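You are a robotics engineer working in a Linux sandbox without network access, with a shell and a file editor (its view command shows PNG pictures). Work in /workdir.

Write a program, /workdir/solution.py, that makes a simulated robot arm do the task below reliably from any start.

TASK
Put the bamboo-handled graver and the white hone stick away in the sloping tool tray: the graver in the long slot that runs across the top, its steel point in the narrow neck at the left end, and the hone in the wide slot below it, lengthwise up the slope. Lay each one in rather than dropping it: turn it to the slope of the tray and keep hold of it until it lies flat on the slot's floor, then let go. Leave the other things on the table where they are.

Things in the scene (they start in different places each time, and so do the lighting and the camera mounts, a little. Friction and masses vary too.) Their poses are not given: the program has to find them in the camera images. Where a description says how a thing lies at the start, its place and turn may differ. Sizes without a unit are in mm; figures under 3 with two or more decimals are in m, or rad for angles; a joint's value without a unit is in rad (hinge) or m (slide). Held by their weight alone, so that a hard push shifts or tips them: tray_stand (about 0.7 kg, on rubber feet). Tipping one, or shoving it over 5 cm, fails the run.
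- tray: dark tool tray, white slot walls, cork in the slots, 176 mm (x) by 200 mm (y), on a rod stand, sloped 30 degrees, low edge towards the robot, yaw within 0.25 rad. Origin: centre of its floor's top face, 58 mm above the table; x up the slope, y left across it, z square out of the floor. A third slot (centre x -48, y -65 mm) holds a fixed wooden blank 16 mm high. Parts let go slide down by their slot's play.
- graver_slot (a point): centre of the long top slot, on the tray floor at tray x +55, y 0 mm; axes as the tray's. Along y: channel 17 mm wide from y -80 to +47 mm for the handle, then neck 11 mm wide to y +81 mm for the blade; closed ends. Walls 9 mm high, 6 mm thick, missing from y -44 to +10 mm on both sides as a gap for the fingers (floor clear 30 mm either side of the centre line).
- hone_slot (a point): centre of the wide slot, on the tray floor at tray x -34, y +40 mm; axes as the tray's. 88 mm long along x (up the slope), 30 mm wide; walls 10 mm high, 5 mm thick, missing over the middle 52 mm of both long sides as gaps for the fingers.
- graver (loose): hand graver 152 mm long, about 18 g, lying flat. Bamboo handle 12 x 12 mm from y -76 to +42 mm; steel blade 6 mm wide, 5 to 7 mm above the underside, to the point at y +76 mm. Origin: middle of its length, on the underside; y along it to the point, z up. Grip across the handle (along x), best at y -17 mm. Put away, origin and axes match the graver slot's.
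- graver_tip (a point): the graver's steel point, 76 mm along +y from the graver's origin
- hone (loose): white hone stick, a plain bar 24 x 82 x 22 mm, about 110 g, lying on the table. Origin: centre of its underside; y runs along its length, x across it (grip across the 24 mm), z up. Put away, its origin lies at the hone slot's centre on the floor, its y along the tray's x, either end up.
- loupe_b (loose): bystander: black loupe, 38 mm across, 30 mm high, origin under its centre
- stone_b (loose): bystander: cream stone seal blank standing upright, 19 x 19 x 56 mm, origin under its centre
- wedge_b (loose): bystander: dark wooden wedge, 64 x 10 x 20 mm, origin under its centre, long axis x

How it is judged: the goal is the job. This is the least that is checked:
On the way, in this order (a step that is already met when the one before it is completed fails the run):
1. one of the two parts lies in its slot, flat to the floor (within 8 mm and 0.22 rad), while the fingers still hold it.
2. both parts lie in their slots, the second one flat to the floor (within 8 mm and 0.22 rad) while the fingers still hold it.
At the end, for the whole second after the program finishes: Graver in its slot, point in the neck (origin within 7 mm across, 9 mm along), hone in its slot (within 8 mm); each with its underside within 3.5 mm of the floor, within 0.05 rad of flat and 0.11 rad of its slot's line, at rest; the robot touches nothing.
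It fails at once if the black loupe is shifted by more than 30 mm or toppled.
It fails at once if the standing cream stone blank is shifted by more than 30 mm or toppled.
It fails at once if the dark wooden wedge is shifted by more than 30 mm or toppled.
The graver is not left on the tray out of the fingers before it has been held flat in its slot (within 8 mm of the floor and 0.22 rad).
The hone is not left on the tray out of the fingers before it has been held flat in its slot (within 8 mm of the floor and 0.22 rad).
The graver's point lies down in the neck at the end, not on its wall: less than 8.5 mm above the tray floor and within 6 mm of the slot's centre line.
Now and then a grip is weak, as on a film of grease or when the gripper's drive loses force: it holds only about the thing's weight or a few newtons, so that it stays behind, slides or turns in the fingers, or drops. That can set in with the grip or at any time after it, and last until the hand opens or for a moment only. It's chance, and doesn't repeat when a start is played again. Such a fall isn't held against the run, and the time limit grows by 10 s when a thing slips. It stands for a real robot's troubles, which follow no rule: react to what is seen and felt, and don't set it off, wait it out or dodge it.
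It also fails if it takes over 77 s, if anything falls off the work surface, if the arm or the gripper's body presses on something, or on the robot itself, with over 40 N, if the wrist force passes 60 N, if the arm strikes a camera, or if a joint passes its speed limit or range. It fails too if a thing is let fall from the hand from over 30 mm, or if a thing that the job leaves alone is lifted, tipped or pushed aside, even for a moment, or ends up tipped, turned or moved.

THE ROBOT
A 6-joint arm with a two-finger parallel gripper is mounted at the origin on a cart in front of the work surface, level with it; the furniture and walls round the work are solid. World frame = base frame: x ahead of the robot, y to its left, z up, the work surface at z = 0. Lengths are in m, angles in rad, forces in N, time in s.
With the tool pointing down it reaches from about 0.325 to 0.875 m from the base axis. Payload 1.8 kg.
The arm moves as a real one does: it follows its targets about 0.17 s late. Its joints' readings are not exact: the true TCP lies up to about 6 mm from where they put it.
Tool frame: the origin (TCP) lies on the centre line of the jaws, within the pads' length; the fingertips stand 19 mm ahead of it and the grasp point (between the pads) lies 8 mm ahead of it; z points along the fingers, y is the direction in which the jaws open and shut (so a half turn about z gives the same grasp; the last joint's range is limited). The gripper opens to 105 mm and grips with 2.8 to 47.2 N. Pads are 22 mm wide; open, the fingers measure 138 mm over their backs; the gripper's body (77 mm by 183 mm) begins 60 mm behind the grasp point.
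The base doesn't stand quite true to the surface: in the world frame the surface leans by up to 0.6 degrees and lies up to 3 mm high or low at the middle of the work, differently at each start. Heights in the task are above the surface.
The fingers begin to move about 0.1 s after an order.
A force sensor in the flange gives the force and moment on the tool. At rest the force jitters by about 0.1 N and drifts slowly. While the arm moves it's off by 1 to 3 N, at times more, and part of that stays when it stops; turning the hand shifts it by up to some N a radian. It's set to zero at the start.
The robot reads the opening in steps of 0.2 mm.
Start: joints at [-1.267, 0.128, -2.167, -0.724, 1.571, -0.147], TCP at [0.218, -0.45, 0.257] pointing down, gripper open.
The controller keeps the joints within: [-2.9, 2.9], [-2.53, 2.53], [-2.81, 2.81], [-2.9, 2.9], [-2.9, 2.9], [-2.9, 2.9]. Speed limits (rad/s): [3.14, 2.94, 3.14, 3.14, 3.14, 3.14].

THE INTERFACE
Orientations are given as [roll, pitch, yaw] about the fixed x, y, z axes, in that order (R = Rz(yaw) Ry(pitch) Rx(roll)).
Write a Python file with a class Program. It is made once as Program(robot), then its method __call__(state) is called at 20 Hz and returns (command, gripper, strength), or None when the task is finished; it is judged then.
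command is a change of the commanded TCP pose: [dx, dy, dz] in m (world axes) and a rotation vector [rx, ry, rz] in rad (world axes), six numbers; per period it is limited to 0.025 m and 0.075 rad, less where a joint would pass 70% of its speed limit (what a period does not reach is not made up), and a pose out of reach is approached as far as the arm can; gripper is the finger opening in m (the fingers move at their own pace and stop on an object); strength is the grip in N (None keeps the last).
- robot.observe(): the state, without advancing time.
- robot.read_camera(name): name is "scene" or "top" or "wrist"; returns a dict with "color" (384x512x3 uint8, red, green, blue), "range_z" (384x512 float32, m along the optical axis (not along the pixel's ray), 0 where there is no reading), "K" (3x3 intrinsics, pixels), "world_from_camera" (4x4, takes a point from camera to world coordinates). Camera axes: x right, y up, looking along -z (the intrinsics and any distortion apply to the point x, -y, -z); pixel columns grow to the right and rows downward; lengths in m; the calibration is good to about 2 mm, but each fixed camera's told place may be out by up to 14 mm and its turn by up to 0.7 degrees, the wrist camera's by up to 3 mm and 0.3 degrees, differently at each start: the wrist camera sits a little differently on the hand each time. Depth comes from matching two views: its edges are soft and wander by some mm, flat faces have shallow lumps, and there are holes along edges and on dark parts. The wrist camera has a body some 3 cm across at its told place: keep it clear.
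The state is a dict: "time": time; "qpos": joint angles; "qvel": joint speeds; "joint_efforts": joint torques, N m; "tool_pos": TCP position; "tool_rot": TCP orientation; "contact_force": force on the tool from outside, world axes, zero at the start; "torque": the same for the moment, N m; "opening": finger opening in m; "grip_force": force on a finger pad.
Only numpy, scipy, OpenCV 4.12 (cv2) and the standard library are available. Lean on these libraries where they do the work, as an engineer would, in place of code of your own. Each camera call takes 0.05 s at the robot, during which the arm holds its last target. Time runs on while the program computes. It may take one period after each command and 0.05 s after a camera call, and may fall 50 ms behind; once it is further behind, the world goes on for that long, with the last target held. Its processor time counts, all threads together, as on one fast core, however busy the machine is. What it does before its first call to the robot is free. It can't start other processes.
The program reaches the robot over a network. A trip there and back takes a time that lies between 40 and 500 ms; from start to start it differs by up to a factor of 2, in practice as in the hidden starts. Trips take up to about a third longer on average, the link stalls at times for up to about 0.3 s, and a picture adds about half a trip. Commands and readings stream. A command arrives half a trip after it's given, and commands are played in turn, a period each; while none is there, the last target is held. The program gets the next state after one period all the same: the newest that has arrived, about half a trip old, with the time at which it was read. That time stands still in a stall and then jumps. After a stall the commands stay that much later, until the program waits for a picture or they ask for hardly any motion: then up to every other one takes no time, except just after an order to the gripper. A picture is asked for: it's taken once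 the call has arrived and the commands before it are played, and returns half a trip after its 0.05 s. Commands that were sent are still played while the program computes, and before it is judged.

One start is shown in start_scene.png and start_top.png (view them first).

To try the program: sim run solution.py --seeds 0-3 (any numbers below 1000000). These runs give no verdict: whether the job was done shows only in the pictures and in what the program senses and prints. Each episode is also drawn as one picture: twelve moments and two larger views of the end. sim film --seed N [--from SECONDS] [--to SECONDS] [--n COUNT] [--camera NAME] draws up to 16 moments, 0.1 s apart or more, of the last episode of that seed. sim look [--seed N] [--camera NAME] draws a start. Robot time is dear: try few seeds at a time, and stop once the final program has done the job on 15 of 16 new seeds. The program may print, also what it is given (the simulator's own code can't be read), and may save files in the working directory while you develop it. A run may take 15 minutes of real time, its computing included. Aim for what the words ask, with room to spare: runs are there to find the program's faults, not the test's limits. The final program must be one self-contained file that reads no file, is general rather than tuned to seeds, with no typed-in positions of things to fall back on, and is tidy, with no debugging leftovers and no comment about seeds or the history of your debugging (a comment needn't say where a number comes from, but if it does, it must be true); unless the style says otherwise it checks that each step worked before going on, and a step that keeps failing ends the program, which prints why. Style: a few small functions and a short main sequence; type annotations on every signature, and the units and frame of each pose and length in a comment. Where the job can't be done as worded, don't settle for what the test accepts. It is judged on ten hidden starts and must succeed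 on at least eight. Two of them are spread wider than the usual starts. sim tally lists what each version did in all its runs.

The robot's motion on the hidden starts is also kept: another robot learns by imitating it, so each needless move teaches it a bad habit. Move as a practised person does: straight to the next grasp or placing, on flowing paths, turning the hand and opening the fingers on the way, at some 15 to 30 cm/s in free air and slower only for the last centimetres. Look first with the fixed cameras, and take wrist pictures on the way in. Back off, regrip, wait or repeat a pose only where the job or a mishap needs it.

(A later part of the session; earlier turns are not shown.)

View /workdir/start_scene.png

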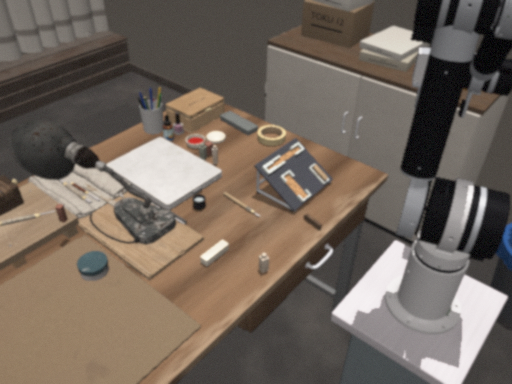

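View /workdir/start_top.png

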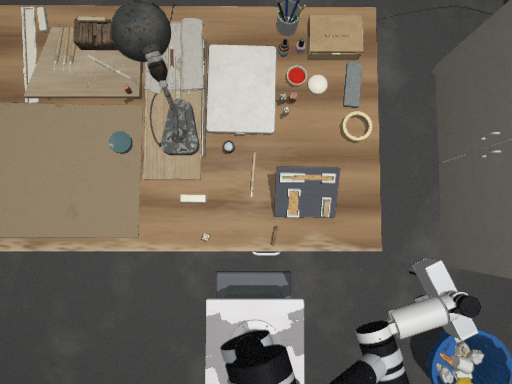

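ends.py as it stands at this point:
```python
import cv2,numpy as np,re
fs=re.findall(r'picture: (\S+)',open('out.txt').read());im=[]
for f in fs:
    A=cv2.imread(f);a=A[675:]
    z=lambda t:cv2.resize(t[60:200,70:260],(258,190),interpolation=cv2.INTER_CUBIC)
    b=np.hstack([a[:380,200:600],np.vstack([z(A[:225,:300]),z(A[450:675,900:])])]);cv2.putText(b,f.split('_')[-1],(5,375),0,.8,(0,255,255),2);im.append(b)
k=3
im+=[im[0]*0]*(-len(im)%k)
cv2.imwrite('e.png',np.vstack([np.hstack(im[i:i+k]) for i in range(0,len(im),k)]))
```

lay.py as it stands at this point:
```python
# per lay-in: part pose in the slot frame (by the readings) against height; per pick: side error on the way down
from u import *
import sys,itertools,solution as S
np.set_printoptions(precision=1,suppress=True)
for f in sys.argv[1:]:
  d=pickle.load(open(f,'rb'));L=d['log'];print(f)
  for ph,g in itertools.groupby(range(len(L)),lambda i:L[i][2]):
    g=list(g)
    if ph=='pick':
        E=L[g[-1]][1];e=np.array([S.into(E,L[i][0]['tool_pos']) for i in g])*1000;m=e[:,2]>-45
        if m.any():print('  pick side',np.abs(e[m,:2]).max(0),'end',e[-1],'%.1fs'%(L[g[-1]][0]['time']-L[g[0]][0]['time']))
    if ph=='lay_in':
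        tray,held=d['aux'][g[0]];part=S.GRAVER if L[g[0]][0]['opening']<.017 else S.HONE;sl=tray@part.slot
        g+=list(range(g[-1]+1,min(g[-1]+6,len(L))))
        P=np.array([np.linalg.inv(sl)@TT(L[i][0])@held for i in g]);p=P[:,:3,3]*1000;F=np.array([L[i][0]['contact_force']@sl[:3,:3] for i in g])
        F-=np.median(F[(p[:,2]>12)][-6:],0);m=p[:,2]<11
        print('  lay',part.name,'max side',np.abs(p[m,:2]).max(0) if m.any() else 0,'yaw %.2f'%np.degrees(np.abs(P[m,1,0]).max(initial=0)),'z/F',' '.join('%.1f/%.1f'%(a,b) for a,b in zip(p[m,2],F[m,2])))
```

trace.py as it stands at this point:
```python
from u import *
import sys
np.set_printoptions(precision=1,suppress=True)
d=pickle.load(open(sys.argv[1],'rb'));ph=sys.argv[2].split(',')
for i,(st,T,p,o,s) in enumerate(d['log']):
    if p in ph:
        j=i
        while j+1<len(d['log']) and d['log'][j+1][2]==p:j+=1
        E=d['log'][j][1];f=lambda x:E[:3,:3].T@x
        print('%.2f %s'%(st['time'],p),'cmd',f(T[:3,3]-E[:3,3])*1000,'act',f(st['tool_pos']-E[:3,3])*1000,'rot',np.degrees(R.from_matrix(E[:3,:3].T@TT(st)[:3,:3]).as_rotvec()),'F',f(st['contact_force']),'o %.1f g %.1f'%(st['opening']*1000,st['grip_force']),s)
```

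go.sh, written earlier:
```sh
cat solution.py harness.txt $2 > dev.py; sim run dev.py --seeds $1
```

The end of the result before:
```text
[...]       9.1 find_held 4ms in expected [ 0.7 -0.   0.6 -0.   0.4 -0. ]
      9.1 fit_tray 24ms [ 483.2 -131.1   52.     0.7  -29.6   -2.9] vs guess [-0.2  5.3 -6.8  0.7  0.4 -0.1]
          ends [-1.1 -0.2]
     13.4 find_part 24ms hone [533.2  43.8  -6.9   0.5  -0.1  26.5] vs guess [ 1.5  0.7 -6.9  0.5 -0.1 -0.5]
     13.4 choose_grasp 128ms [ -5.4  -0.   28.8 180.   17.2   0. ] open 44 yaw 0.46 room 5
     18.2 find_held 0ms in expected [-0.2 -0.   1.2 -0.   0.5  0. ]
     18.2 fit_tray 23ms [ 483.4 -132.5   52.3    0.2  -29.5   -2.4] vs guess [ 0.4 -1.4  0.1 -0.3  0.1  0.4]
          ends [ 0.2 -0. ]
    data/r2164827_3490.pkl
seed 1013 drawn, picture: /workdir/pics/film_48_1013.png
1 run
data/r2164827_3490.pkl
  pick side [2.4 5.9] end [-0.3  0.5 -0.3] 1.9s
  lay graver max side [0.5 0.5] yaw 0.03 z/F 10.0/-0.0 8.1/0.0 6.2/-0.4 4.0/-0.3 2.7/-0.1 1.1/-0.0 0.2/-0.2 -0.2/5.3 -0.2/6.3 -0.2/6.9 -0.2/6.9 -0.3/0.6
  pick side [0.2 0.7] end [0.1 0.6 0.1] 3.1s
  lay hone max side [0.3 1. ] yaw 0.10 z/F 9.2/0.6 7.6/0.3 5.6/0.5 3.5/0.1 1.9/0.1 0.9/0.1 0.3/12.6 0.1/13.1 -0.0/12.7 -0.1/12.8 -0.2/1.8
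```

```bash
cd /workdir && awk 'length>120' solution.py; sim run solution.py --seeds 1020-1025 | tee out.txt | grep -v drawn; python3 ends.py
```

View /workdir/e.png

```text
seed 1020: ran (21.61 s, 0.16 s of it while the program computed)
  peaks (forces smoothed over 0.04 s; joint_speed as a share of its limit): {'wrist_N': 8.35, 'joint_speed': 0.53}
seed 1021: ran (25.23 s, 0.15 s of it while the program computed)
  peaks (forces smoothed over 0.04 s; joint_speed as a share of its limit): {'wrist_N': 11.95, 'joint_speed': 0.36}
  printed:
    hone: it slipped out of the fingers
seed 1022: ran (19.69 s, 0.17 s of it while the program computed)
  peaks (forces smoothed over 0.04 s; joint_speed as a share of its limit): {'wrist_N': 9.57, 'joint_speed': 0.44}
seed 1023: ran (28.88 s, 0.17 s of it while the program computed)
  peaks (forces smoothed over 0.04 s; joint_speed as a share of its limit): {'wrist_N': 11.96, 'joint_speed': 0.48}
  printed:
    graver: it caught on a wall
    hone: it slipped out of the fingers
seed 1024: ran (19.96 s, 0.15 s of it while the program computed)
  peaks (forces smoothed over 0.04 s; joint_speed as a share of its limit): {'wrist_N': 9.94, 'joint_speed': 0.56}
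seed 1025: ran (20.22 s, 0.17 s of it while the program computed)
  peaks (forces smoothed over 0.04 s; joint_speed as a share of its limit): {'wrist_N': 8.77, 'joint_speed': 0.58}
6 run
```

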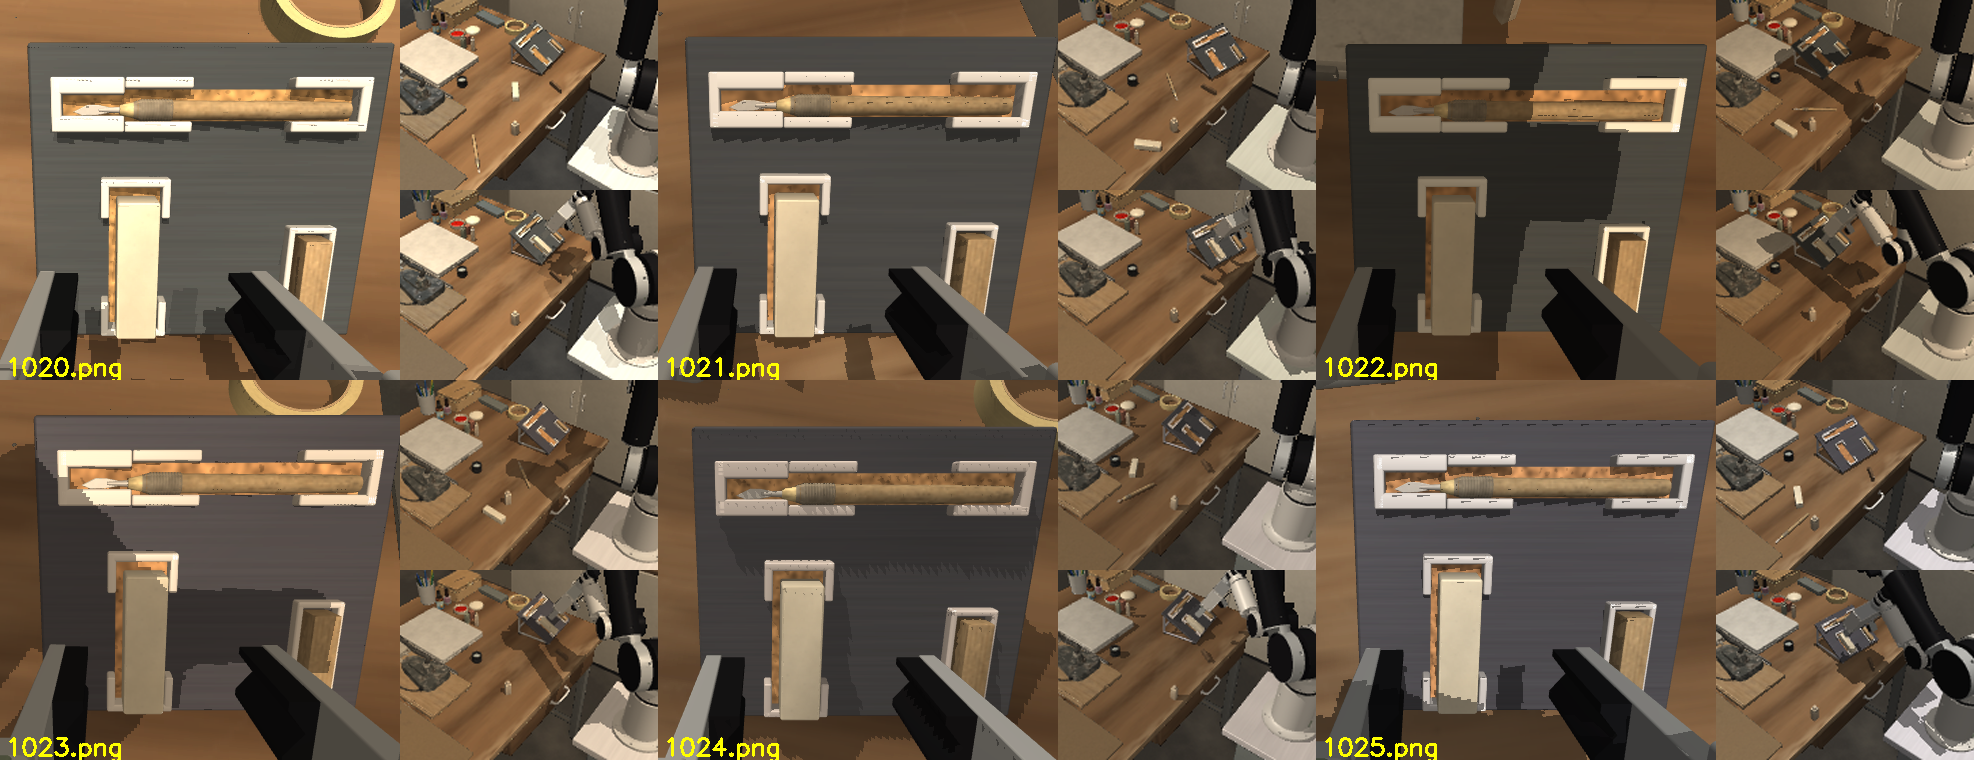

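```bash
cd /workdir && sim film --seed 1023 --from 6.0 --to 12.0 --n 16 --camera wrist; cp $(ls -t pics/part_*1023.png | head -1) f.png; bash go.sh 1023;  python3 lay.py $(ls -t data/r*.pkl | head -1)
```

View /workdir/f.png

```text
picture: /workdir/pics/part_3_1023.png
seed 1023: ran (21.54 s, 0.15 s of it while the program computed)
  peaks (forces smoothed over 0.04 s; joint_speed as a share of its limit): {'wrist_N': 8.23, 'joint_speed': 0.48}
  printed:
      2.7 find_part 28ms graver [457.5 -17.6  -2.2  -0.6  -0.4 -37.4] vs guess [ 0.7  8.4 -2.2 -0.6 -0.4 -1.4]
      2.7 choose_grasp 4ms [  17.    -0.    22.5 -180.     0.     0. ] open 32 yaw -0.65 room 54
      7.5 find_held 0ms in expected [ 0.8 -0.  -0.3 -0.   0.1 -0. ]
      7.5 fit_tray 24ms [ 528.8 -259.3   58.9   -0.1  -30.2    5.2] vs guess [-0.6  4.   1.3 -0.4 -0.2 -0.4]
          ends [-1.4 -0.5]
     12.9 find_part 20ms hone [415.9 205.7  -4.1  -0.8   0.   -1.3] vs guess [ 0.4 -1.6 -4.1 -0.8  0.  -1.3]
     12.9 choose_grasp 4ms [   0.    -0.    23.5 -180.     0.     0. ] open 44 yaw -0.02 room 19
     17.3 find_held 0ms in expected [ 0.4 -0.  -0.3 -0.   0.3 -0. ]
     17.3 fit_tray 28ms [ 528.6 -259.8   59.6   -0.6  -30.1    5.3] vs guess [ 0.2 -0.6  0.7 -0.5  0.1  0.1]
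          ends [-0.  -0.2]
    data/r2165638_3684.pkl
seed 1023 drawn, picture: /workdir/pics/film_55_1023.png
1 run
data/r2165638_3684.pkl
  pick side [4.2 2.9] end [ 0.3  0.5 -0.4] 1.8s
  lay graver max side [0.5 0.3] yaw 0.04 z/F 9.8/0.6 7.6/-0.4 5.7/-0.4 3.9/-0.3 2.5/-0.1 1.2/-0.4 1.0/-0.3 1.0/-0.3 -0.6/2.2 -0.6/1.4 -0.6/0.9 -0.6/0.8 -0.6/0.5
  pick side [4.7 1.4] end [-0.   0.3 -0.5] 1.8s
  lay hone max side [0.6 0.9] yaw 0.04 z/F 9.9/0.2 8.1/-0.4 6.9/-0.4 4.7/-0.7 2.8/-0.1 1.4/-0.5 0.3/-0.4 -0.1/7.5 -0.1/7.9 -0.1/9.1 -0.1/8.9 -0.1/9.0
```

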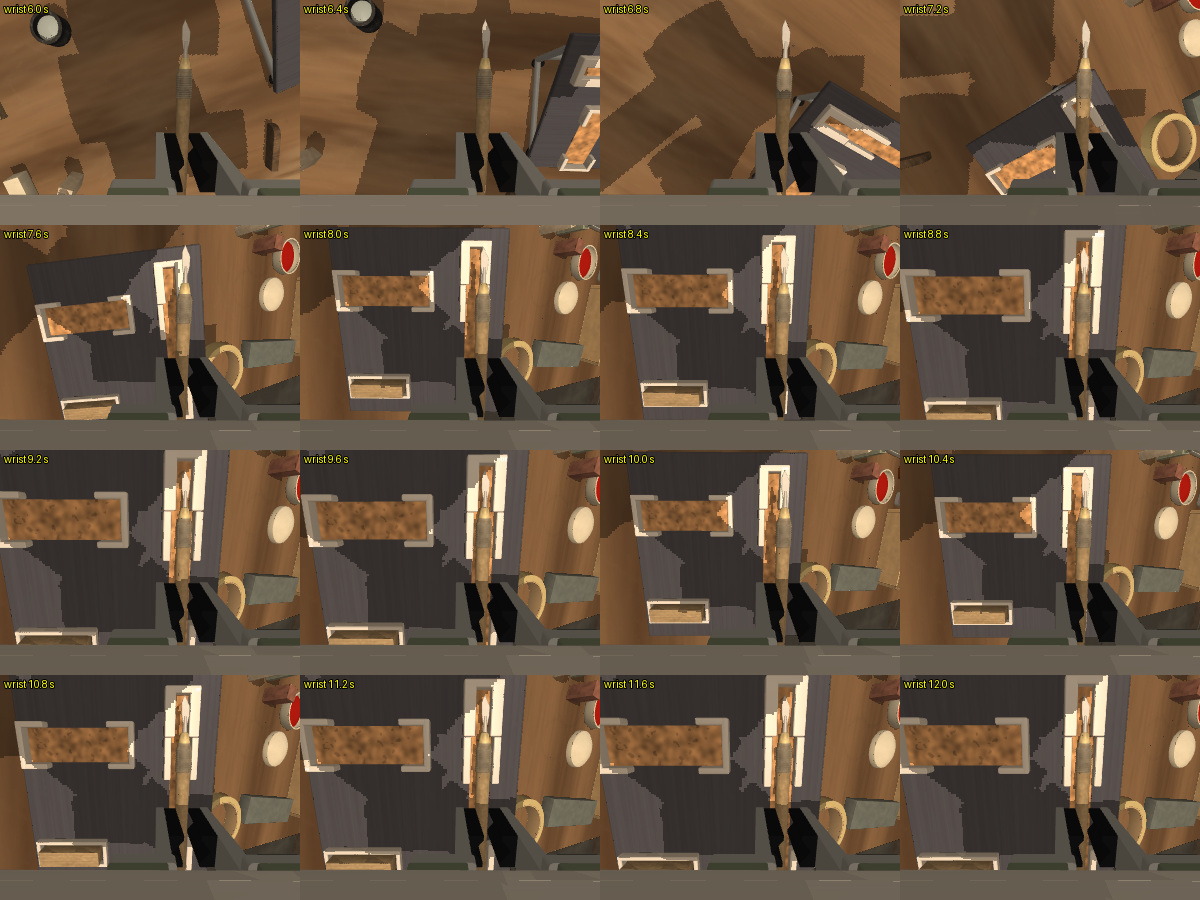

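```bash
cd /workdir && sim film --seed 1023 --from 6.0 --to 12.0 --n 16 --camera wrist; python3 - <<'E'
import cv2,glob,os,numpy as np
a=cv2.imread('f.png');b=cv2.imread(max(glob.glob('pics/part_*1023.png'),key=os.path.getmtime))
t=lambda A,i:cv2.resize(A[i//4*225:i//4*225+200,i%4*300+135:i%4*300+235],None,fx=2.6,fy=2.6,interpolation=cv2.INTER_CUBIC)
cv2.imwrite('m.png',np.vstack([np.hstack([t(a,i) for i in (0,5,6,7,8,9,14)]),np.hstack([t(b,i) for i in (0,5,6,7,8,9,10)])]))
E
python3 trace.py $(ls -t data/r*.pkl | head -1) lay_in 2>/dev/null | head -48
```

View /workdir/m.png

```text
picture: /workdir/pics/part_4_1023.png
7.50 lay_in cmd [ -3.2   1.  -58.5] act [ 32.8   0.7 -56.2] rot [ 3.6  0.2 12.6] F [2.1 1.7 0.1] o 10.9 g 25.0 25.0
7.92 lay_in cmd [ -3.1   0.9 -57.9] act [ -0.    1.3 -58.1] rot [ 0.5  0.6 -0.2] F [2.8 2.  1.5] o 10.9 g 25.0 25.0
7.98 lay_in cmd [ -2.9   0.9 -56.4] act [ -1.1   1.5 -58.3] rot [ 0.3  0.5 -0.4] F [2.5 1.5 0.8] o 10.9 g 25.0 25.0
8.03 lay_in cmd [ -2.5   0.8 -53.7] act [ -1.6   1.4 -58.3] rot [ 0.3  0.5 -0.4] F [2.3 1.2 1.3] o 10.9 g 25.0 25.0
8.08 lay_in cmd [ -2.    0.6 -49.8] act [ -2.1   1.3 -58.2] rot [ 0.3  0.5 -0.4] F [2.5 1.4 0.9] o 10.9 g 25.0 25.0
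8.13 lay_in cmd [ -1.4   0.4 -44.9] act [ -2.2   1.4 -58. ] rot [ 0.2  0.5 -0.4] F [3.2 1.6 0.8] o 10.9 g 25.0 25.0
8.18 lay_in cmd [ -0.8   0.2 -39.7] act [ -2.5   1.4 -57.8] rot [ 0.2  0.5 -0.5] F [3.  1.4 0.9] o 10.9 g 25.0 25.0
8.23 lay_in cmd [ -0.4   0.1 -34.6] act [ -2.9   1.5 -57.1] rot [ 0.1  0.4 -0.5] F [2.9 1.5 1.1] o 10.9 g 25.0 25.0
8.28 lay_in cmd [ -0.1   0.  -29.9] act [ -3.5   1.4 -55.8] rot [ 0.   0.3 -0.4] F [3.  1.6 0.6] o 10.9 g 25.0 25.0
8.32 lay_in cmd [ -0.    0.  -25.8] act [ -3.7   1.4 -54.4] rot [-0.   0.3 -0.3] F [3.1 2.4 0.5] o 10.9 g 25.0 25.0
8.38 lay_in cmd [  0.   -0.  -22.3] act [ -3.5   1.1 -49.9] rot [-0.1  0.2 -0.2] F [2.6 2.1 1.2] o 10.9 g 25.0 25.0
8.43 lay_in cmd [  0.   -0.  -19.2] act [ -2.9   0.7 -45.3] rot [-0.   0.2 -0.1] F [ 2.8  2.3 -0.3] o 10.9 g 25.0 25.0
8.47 lay_in cmd [  0.   -0.  -16.5] act [ -2.3   0.3 -40.9] rot [-0.   0.2 -0.1] F [2.9 2.  0.8] o 10.9 g 25.0 25.0
8.53 lay_in cmd [  0.   -0.  -14.1] act [ -1.3  -0.4 -34.5] rot [ 0.1  0.2 -0. ] F [2.7 1.8 1.1] o 10.9 g 25.0 25.0
8.58 lay_in cmd [ -0.  -0. -12.] act [ -0.6  -0.9 -29.4] rot [0.1 0.3 0. ] F [3.5 2.3 1. ] o 10.9 g 25.0 25.0
8.63 lay_in cmd [ -0.  -0. -10.] act [ -0.2  -1.2 -24.9] rot [0.1 0.3 0. ] F [2.5 2.1 1.2] o 10.9 g 25.0 25.0
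8.68 lay_in cmd [-0. -0. -8.] act [  0.1  -1.2 -21.2] rot [0.1 0.3 0. ] F [3.4 2.2 0.3] o 10.9 g 25.0 6.0
8.72 lay_in cmd [-0. -0. -6.] act [  0.2  -1.1 -18.7] rot [0.1 0.3 0. ] F [3.  1.4 0.2] o 10.9 g 25.0 6.0
8.78 lay_in cmd [-0.  -0.  -4.2] act [  0.1  -0.7 -15.8] rot [ 0.1  0.2 -0. ] F [2.7 2.  0.8] o 10.9 g 25.0 6.0
8.82 lay_in cmd [-0.  -0.  -2.6] act [  0.   -0.4 -14.1] rot [ 0.   0.2 -0. ] F [2.6 2.1 0.8] o 11.1 g 6.0 6.0
8.87 lay_in cmd [-0.  -0.  -1.4] act [ -0.1  -0.1 -12.5] rot [ 0.   0.2 -0. ] F [2.4 1.8 0.6] o 11.1 g 6.0 6.0
8.93 lay_in cmd [-0.  -0.  -0.6] act [ -0.3   0.2 -10.3] rot [-0.   0.1 -0. ] F [2.5 1.8 0.2] o 11.1 g 6.0 6.0
8.98 lay_in cmd [-0.  -0.  -0.2] act [-0.4  0.3 -8.2] rot [-0.   0.1 -0. ] F [2.9 2.1 1.2] o 11.1 g 6.0 6.0
9.03 lay_in cmd [-0. -0. -0.] act [-0.4  0.3 -6.3] rot [-0.   0.1 -0. ] F [2.3 1.3 1.2] o 11.1 g 6.0 6.0
9.08 lay_in cmd [0. 0. 0.] act [-0.4  0.2 -4.4] rot [-0.   0.1 -0. ] F [2.7 2.1 1.1] o 11.1 g 6.0 6.0
9.12 lay_in cmd [0. 0. 0.] act [-0.4  0.1 -3.1] rot [-0.   0.1 -0. ] F [2.5 1.9 0.9] o 11.1 g 6.0 6.0
9.18 lay_in cmd [0. 0. 0.] act [-0.4 -0.1 -1.7] rot [-0.   0.1 -0. ] F [2.6 1.7 1.2] o 11.1 g 6.0 6.0
9.18 lay_in cmd [0. 0. 0.] act [-0.4 -0.1 -1.5] rot [-0.   0.1 -0. ] F [2.7 1.8 1. ] o 11.1 g 6.0 6.0
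9.18 lay_in cmd [0. 0. 0.] act [-0.4 -0.1 -1.5] rot [-0.   0.1 -0. ] F [2.7 1.8 1. ] o 11.1 g 6.0 6.0
17.32 lay_in cmd [  0.5   0.1 -59.8] act [  8.1 -18.6 -56.3] rot [ 0.5 -1.7  0.4] F [2.2 0.5 1.7] o 23.3 g 25.0 25.0
17.59 lay_in cmd [  0.5   0.1 -59.1] act [  1.4  -1.2 -59.7] rot [ 0.4 -0.2  0.1] F [ 1.9 -0.8  1.6] o 23.3 g 25.0 25.0
17.63 lay_in cmd [  0.5   0.1 -57.6] act [  1.3  -0.9 -59.7] rot [ 0.4 -0.2  0. ] F [ 1.9 -1.   2. ] o 23.3 g 25.0 25.0
17.68 lay_in cmd [  0.4   0.1 -54.9] act [  1.2  -0.6 -59.7] rot [ 0.5 -0.1  0. ] F [ 2.1 -1.1  1.9] o 23.3 g 25.0 25.0
17.74 lay_in cmd [  0.4   0.1 -50.9] act [  1.1  -0.4 -59.6] rot [ 0.5 -0.1 -0. ] F [ 1.7 -1.   1.6] o 23.3 g 25.0 25.0
17.78 lay_in cmd [  0.3   0.1 -45.9] act [  1.1  -0.4 -59.5] rot [ 0.5 -0.1 -0. ] F [ 2.1 -1.   1.8] o 23.3 g 25.0 25.0
17.84 lay_in cmd [  0.2   0.1 -40.6] act [  1.2  -0.1 -59.1] rot [ 0.4 -0.1 -0. ] F [ 1.8 -1.3  1.6] o 23.3 g 25.0 25.0
17.89 lay_in cmd [  0.2   0.  -35.3] act [  1.3   0.3 -58.5] rot [ 0.4  0.  -0.1] F [ 2.2 -1.1  1. ] o 23.3 g 25.0 25.0
17.94 lay_in cmd [  0.1   0.  -30.5] act [  1.3   1.  -57.2] rot [ 0.3  0.1 -0. ] F [ 2.  -0.7  0.8] o 23.3 g 25.0 25.0
17.98 lay_in cmd [  0.1   0.  -26.3] act [  1.5   1.3 -55.3] rot [0.2 0.2 0. ] F [ 1.6 -0.5  1.1] o 23.3 g 25.0 25.0
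18.04 lay_in cmd [  0.1   0.  -22.7] act [  1.2   1.7 -51. ] rot [0.1 0.2 0. ] F [ 1.8 -0.9  1. ] o 23.3 g 25.0 25.0
18.08 lay_in cmd [  0.1   0.  -19.6] act [  0.9   1.6 -47.1] rot [0.1 0.2 0. ] F [ 1.4 -0.5  0.8] o 23.3 g 25.0 25.0
18.13 lay_in cmd [  0.1   0.  -16.8] act [  0.4   1.3 -41.7] rot [0.1 0.1 0. ] F [ 2.6 -0.7  1.3] o 23.3 g 25.0 25.0
18.18 lay_in cmd [  0.1   0.  -14.4] act [ -0.2   1.1 -37.2] rot [0.1 0.1 0.1] F [ 1.9 -0.7  1.9] o 23.3 g 25.0 25.0
18.24 lay_in cmd [  0.1   0.  -12.3] act [ -1.    0.8 -30.5] rot [0.1 0.  0.1] F [ 2.4 -0.7  2. ] o 23.3 g 25.0 25.0
18.29 lay_in cmd [  0.    0.  -10.3] act [ -1.3   0.6 -26.1] rot [ 0.1 -0.   0.1] F [ 1.9 -0.7  1.2] o 23.3 g 25.0 25.0
18.34 lay_in cmd [ 0.   0.  -8.3] act [ -1.3   0.5 -22.4] rot [ 0.1 -0.   0.1] F [ 1.7 -1.5  2. ] o 23.3 g 25.0 6.0
18.39 lay_in cmd [ 0.   0.  -6.3] act [ -1.    0.3 -19.3] rot [0.1 0.  0.1] F [ 1.9 -1.   1.3] o 23.3 g 25.0 6.0
18.43 lay_in cmd [ 0.   0.  -4.5] act [ -0.8   0.3 -17.1] rot [0.1 0.  0. ] F [ 1.5 -1.   0.8] o 23.3 g 25.0 6.0
```

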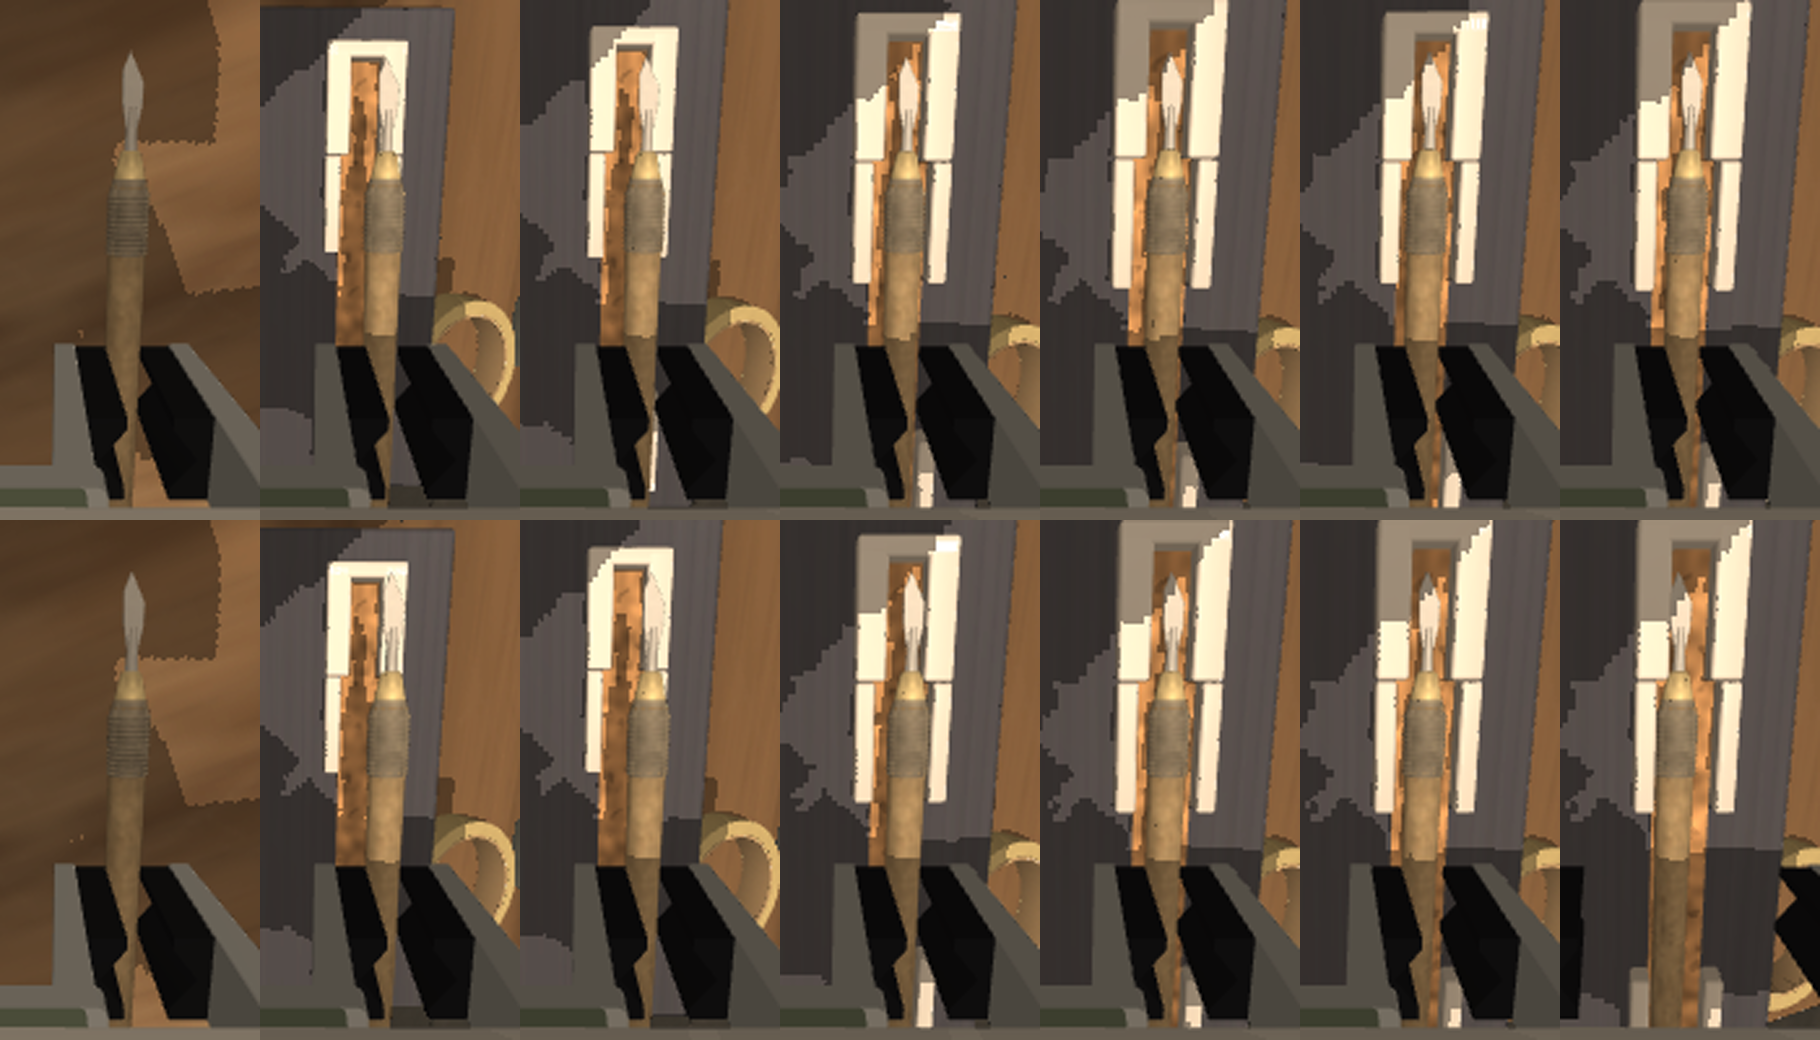

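```bash
cd /workdir && sim run solution.py --seeds 1026-1030 | tee out.txt | grep -v drawn; python3 ends.py
```

View /workdir/e.png

```text
seed 1026: ran (21.05 s, 0.17 s of it while the program computed)
  peaks (forces smoothed over 0.04 s; joint_speed as a share of its limit): {'wrist_N': 7.54, 'joint_speed': 0.55}
seed 1027: ran (24.77 s, 0.17 s of it while the program computed)
  peaks (forces smoothed over 0.04 s; joint_speed as a share of its limit): {'wrist_N': 12.33, 'joint_speed': 0.58}
  printed:
    graver: it slipped out of the fingers
seed 1028: ran (24.8 s, 0.17 s of it while the program computed)
  peaks (forces smoothed over 0.04 s; joint_speed as a share of its limit): {'wrist_N': 11.61, 'joint_speed': 0.5}
seed 1029: ran (21.97 s, 0.17 s of it while the program computed)
  peaks (forces smoothed over 0.04 s; joint_speed as a share of its limit): {'wrist_N': 12.5, 'joint_speed': 0.47}
seed 1030: ran (23.69 s, 0.16 s of it while the program computed)
  peaks (forces smoothed over 0.04 s; joint_speed as a share of its limit): {'wrist_N': 5.52, 'joint_speed': 0.31}
5 run
```

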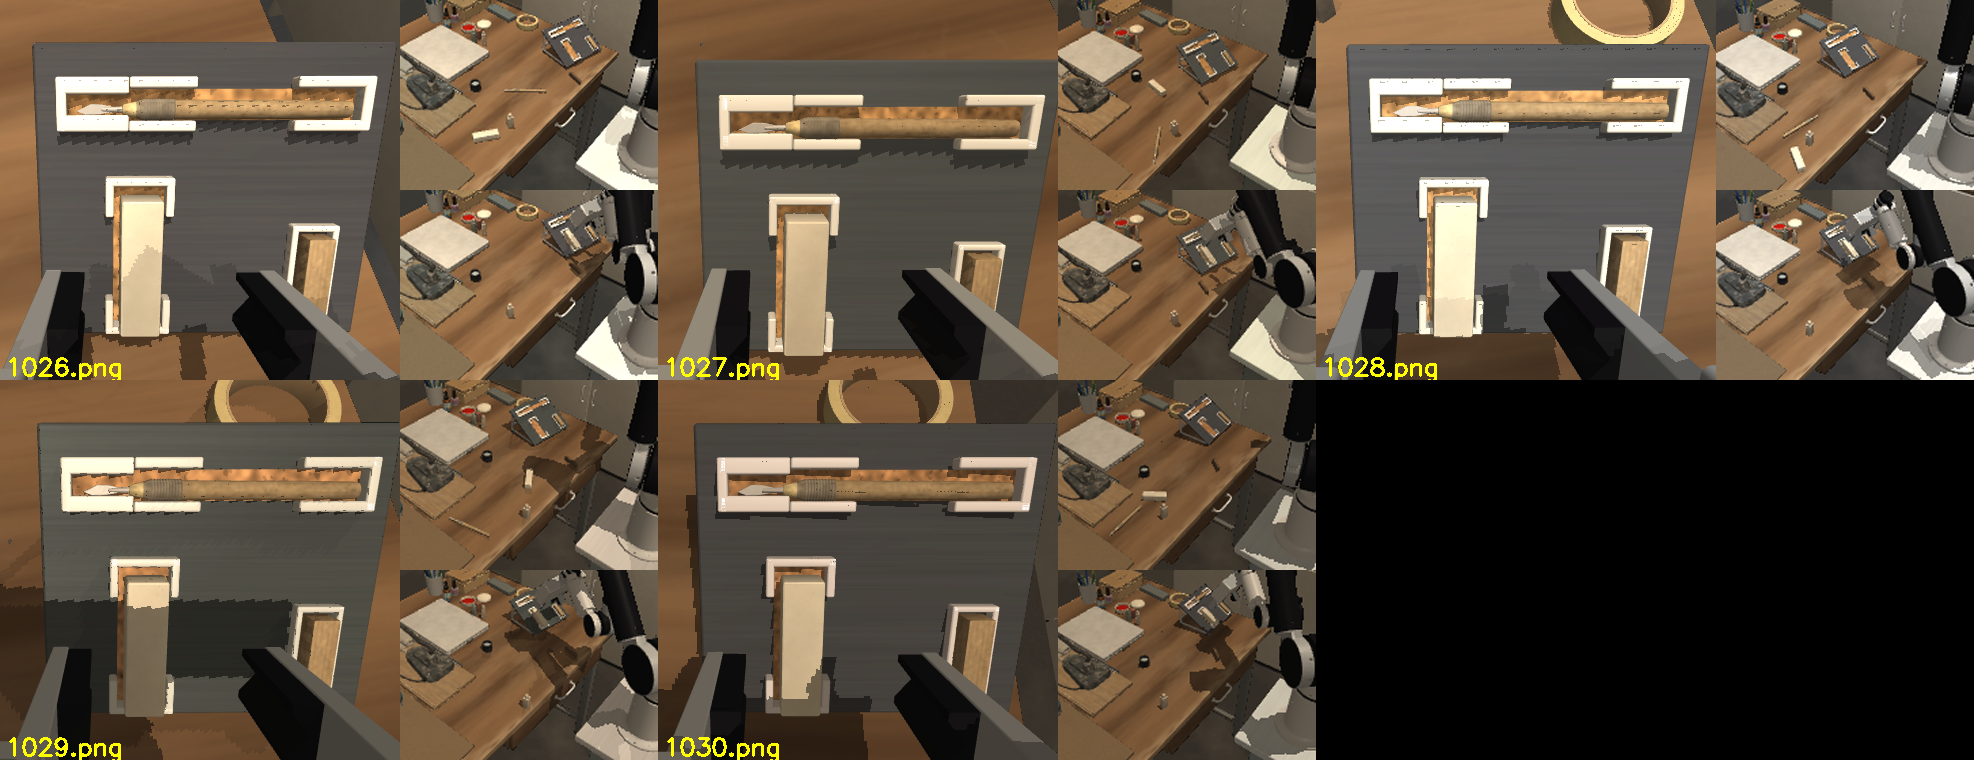

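```bash
cd /workdir && sim run solution.py --seeds 1031-1035 | tee out.txt | grep -v drawn; python3 ends.py; sim tally | tail -5
```

View /workdir/e.png

```text
seed 1031: ran (22.34 s, 0.16 s of it while the program computed)
  peaks (forces smoothed over 0.04 s; joint_speed as a share of its limit): {'wrist_N': 13.27, 'joint_speed': 0.46}
seed 1032: ran (21.05 s, 0.17 s of it while the program computed)
  peaks (forces smoothed over 0.04 s; joint_speed as a share of its limit): {'wrist_N': 9.76, 'joint_speed': 0.39}
seed 1033: ran (28.29 s, 0.17 s of it while the program computed)
  peaks (forces smoothed over 0.04 s; joint_speed as a share of its limit): {'wrist_N': 12.5, 'joint_speed': 0.53}
  printed:
    hone: it slipped out of the fingers
    hone: it slipped out of the fingers
seed 1034: ran (22.11 s, 0.17 s of it while the program computed)
  peaks (forces smoothed over 0.04 s; joint_speed as a share of its limit): {'wrist_N': 7.84, 'joint_speed': 0.41}
seed 1035: ran (24.78 s, 0.16 s of it while the program computed)
  peaks (forces smoothed over 0.04 s; joint_speed as a share of its limit): {'wrist_N': 8.06, 'joint_speed': 0.52}
  printed:
    hone: it slipped out of the fingers
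5 run
version 17, dev.py: 1 runs, on seeds 1001; peak wrist force 10 N, highest fall 0 mm, largest shift of a thing to be left alone 0 mm
version 18, solution.py: 6 runs, on seeds 1010-1015; peak wrist force 13 N, highest fall 0 mm, largest shift of a thing to be left alone 0 mm
version 19, dev.py: 1 runs, on seeds 1013; peak wrist force 12 N, highest fall 53 mm, largest shift of a thing to be left alone 0 mm
version 20, dev.py: 2 runs, on seeds 1013,1023; peak wrist force 12 N, highest fall 0 mm, largest shift of a thing to be left alone 0 mm
version 21, solution.py as it stands: 16 runs, on seeds 1020-1035; peak wrist force 13 N, highest fall 0 mm, largest shift of a thing to be left alone 0 mm
```

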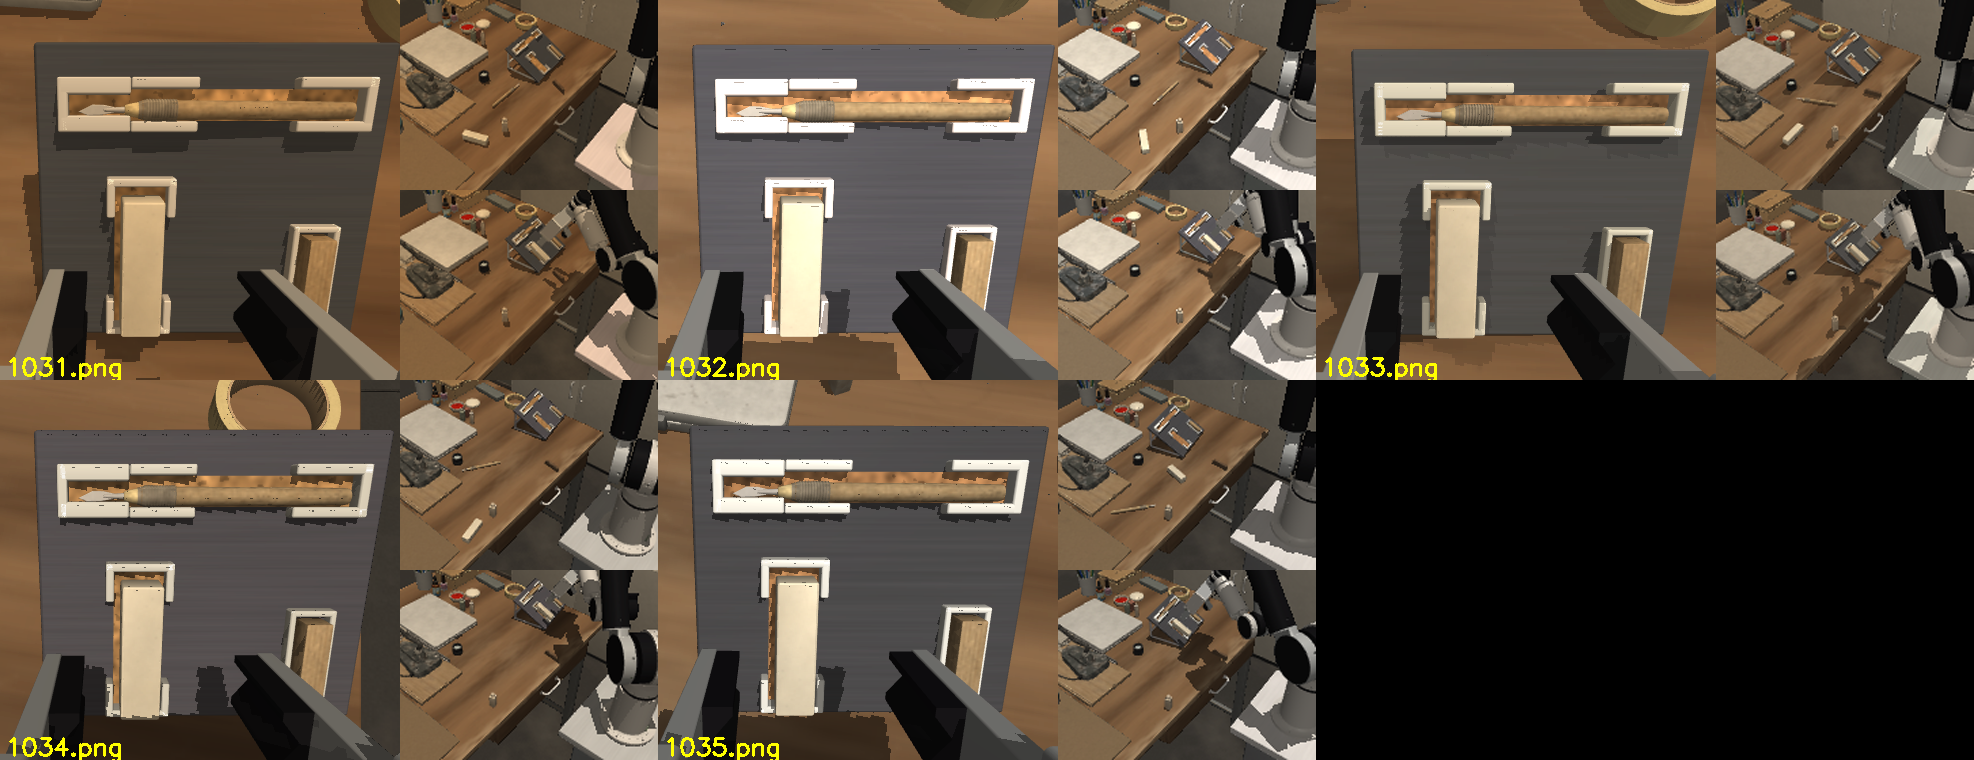

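```bash
cd /workdir && grep -nE "open\(|pickle|seed|debug|^import|^from|print\(" solution.py; wc -l solution.py; python3 - <<'E'
import ast
t=ast.parse(open('solution.py').read())
print([f.name for f in ast.walk(t) if isinstance(f,ast.FunctionDef) and (f.returns is None or any(a.annotation is None and a.arg!='self' for a in f.args.args))])
E
```

```text
12:from __future__ import annotations
14:from dataclasses import dataclass
15:from itertools import product
16:from typing import Any, Callable, Generator, Iterable, Sequence
18:import cv2
19:import numpy as np
20:from scipy.ndimage import convolve1d, map_coordinates
21:from scipy.optimize import least_squares
22:from scipy.spatial import KDTree
23:from scipy.spatial.transform import Rotation
24:from scipy.stats import siegelslopes
752:                print(f"{part.name}: {mishap}")
940:            print(f"Stopped: {failure}.")
945 solution.py
[]
```

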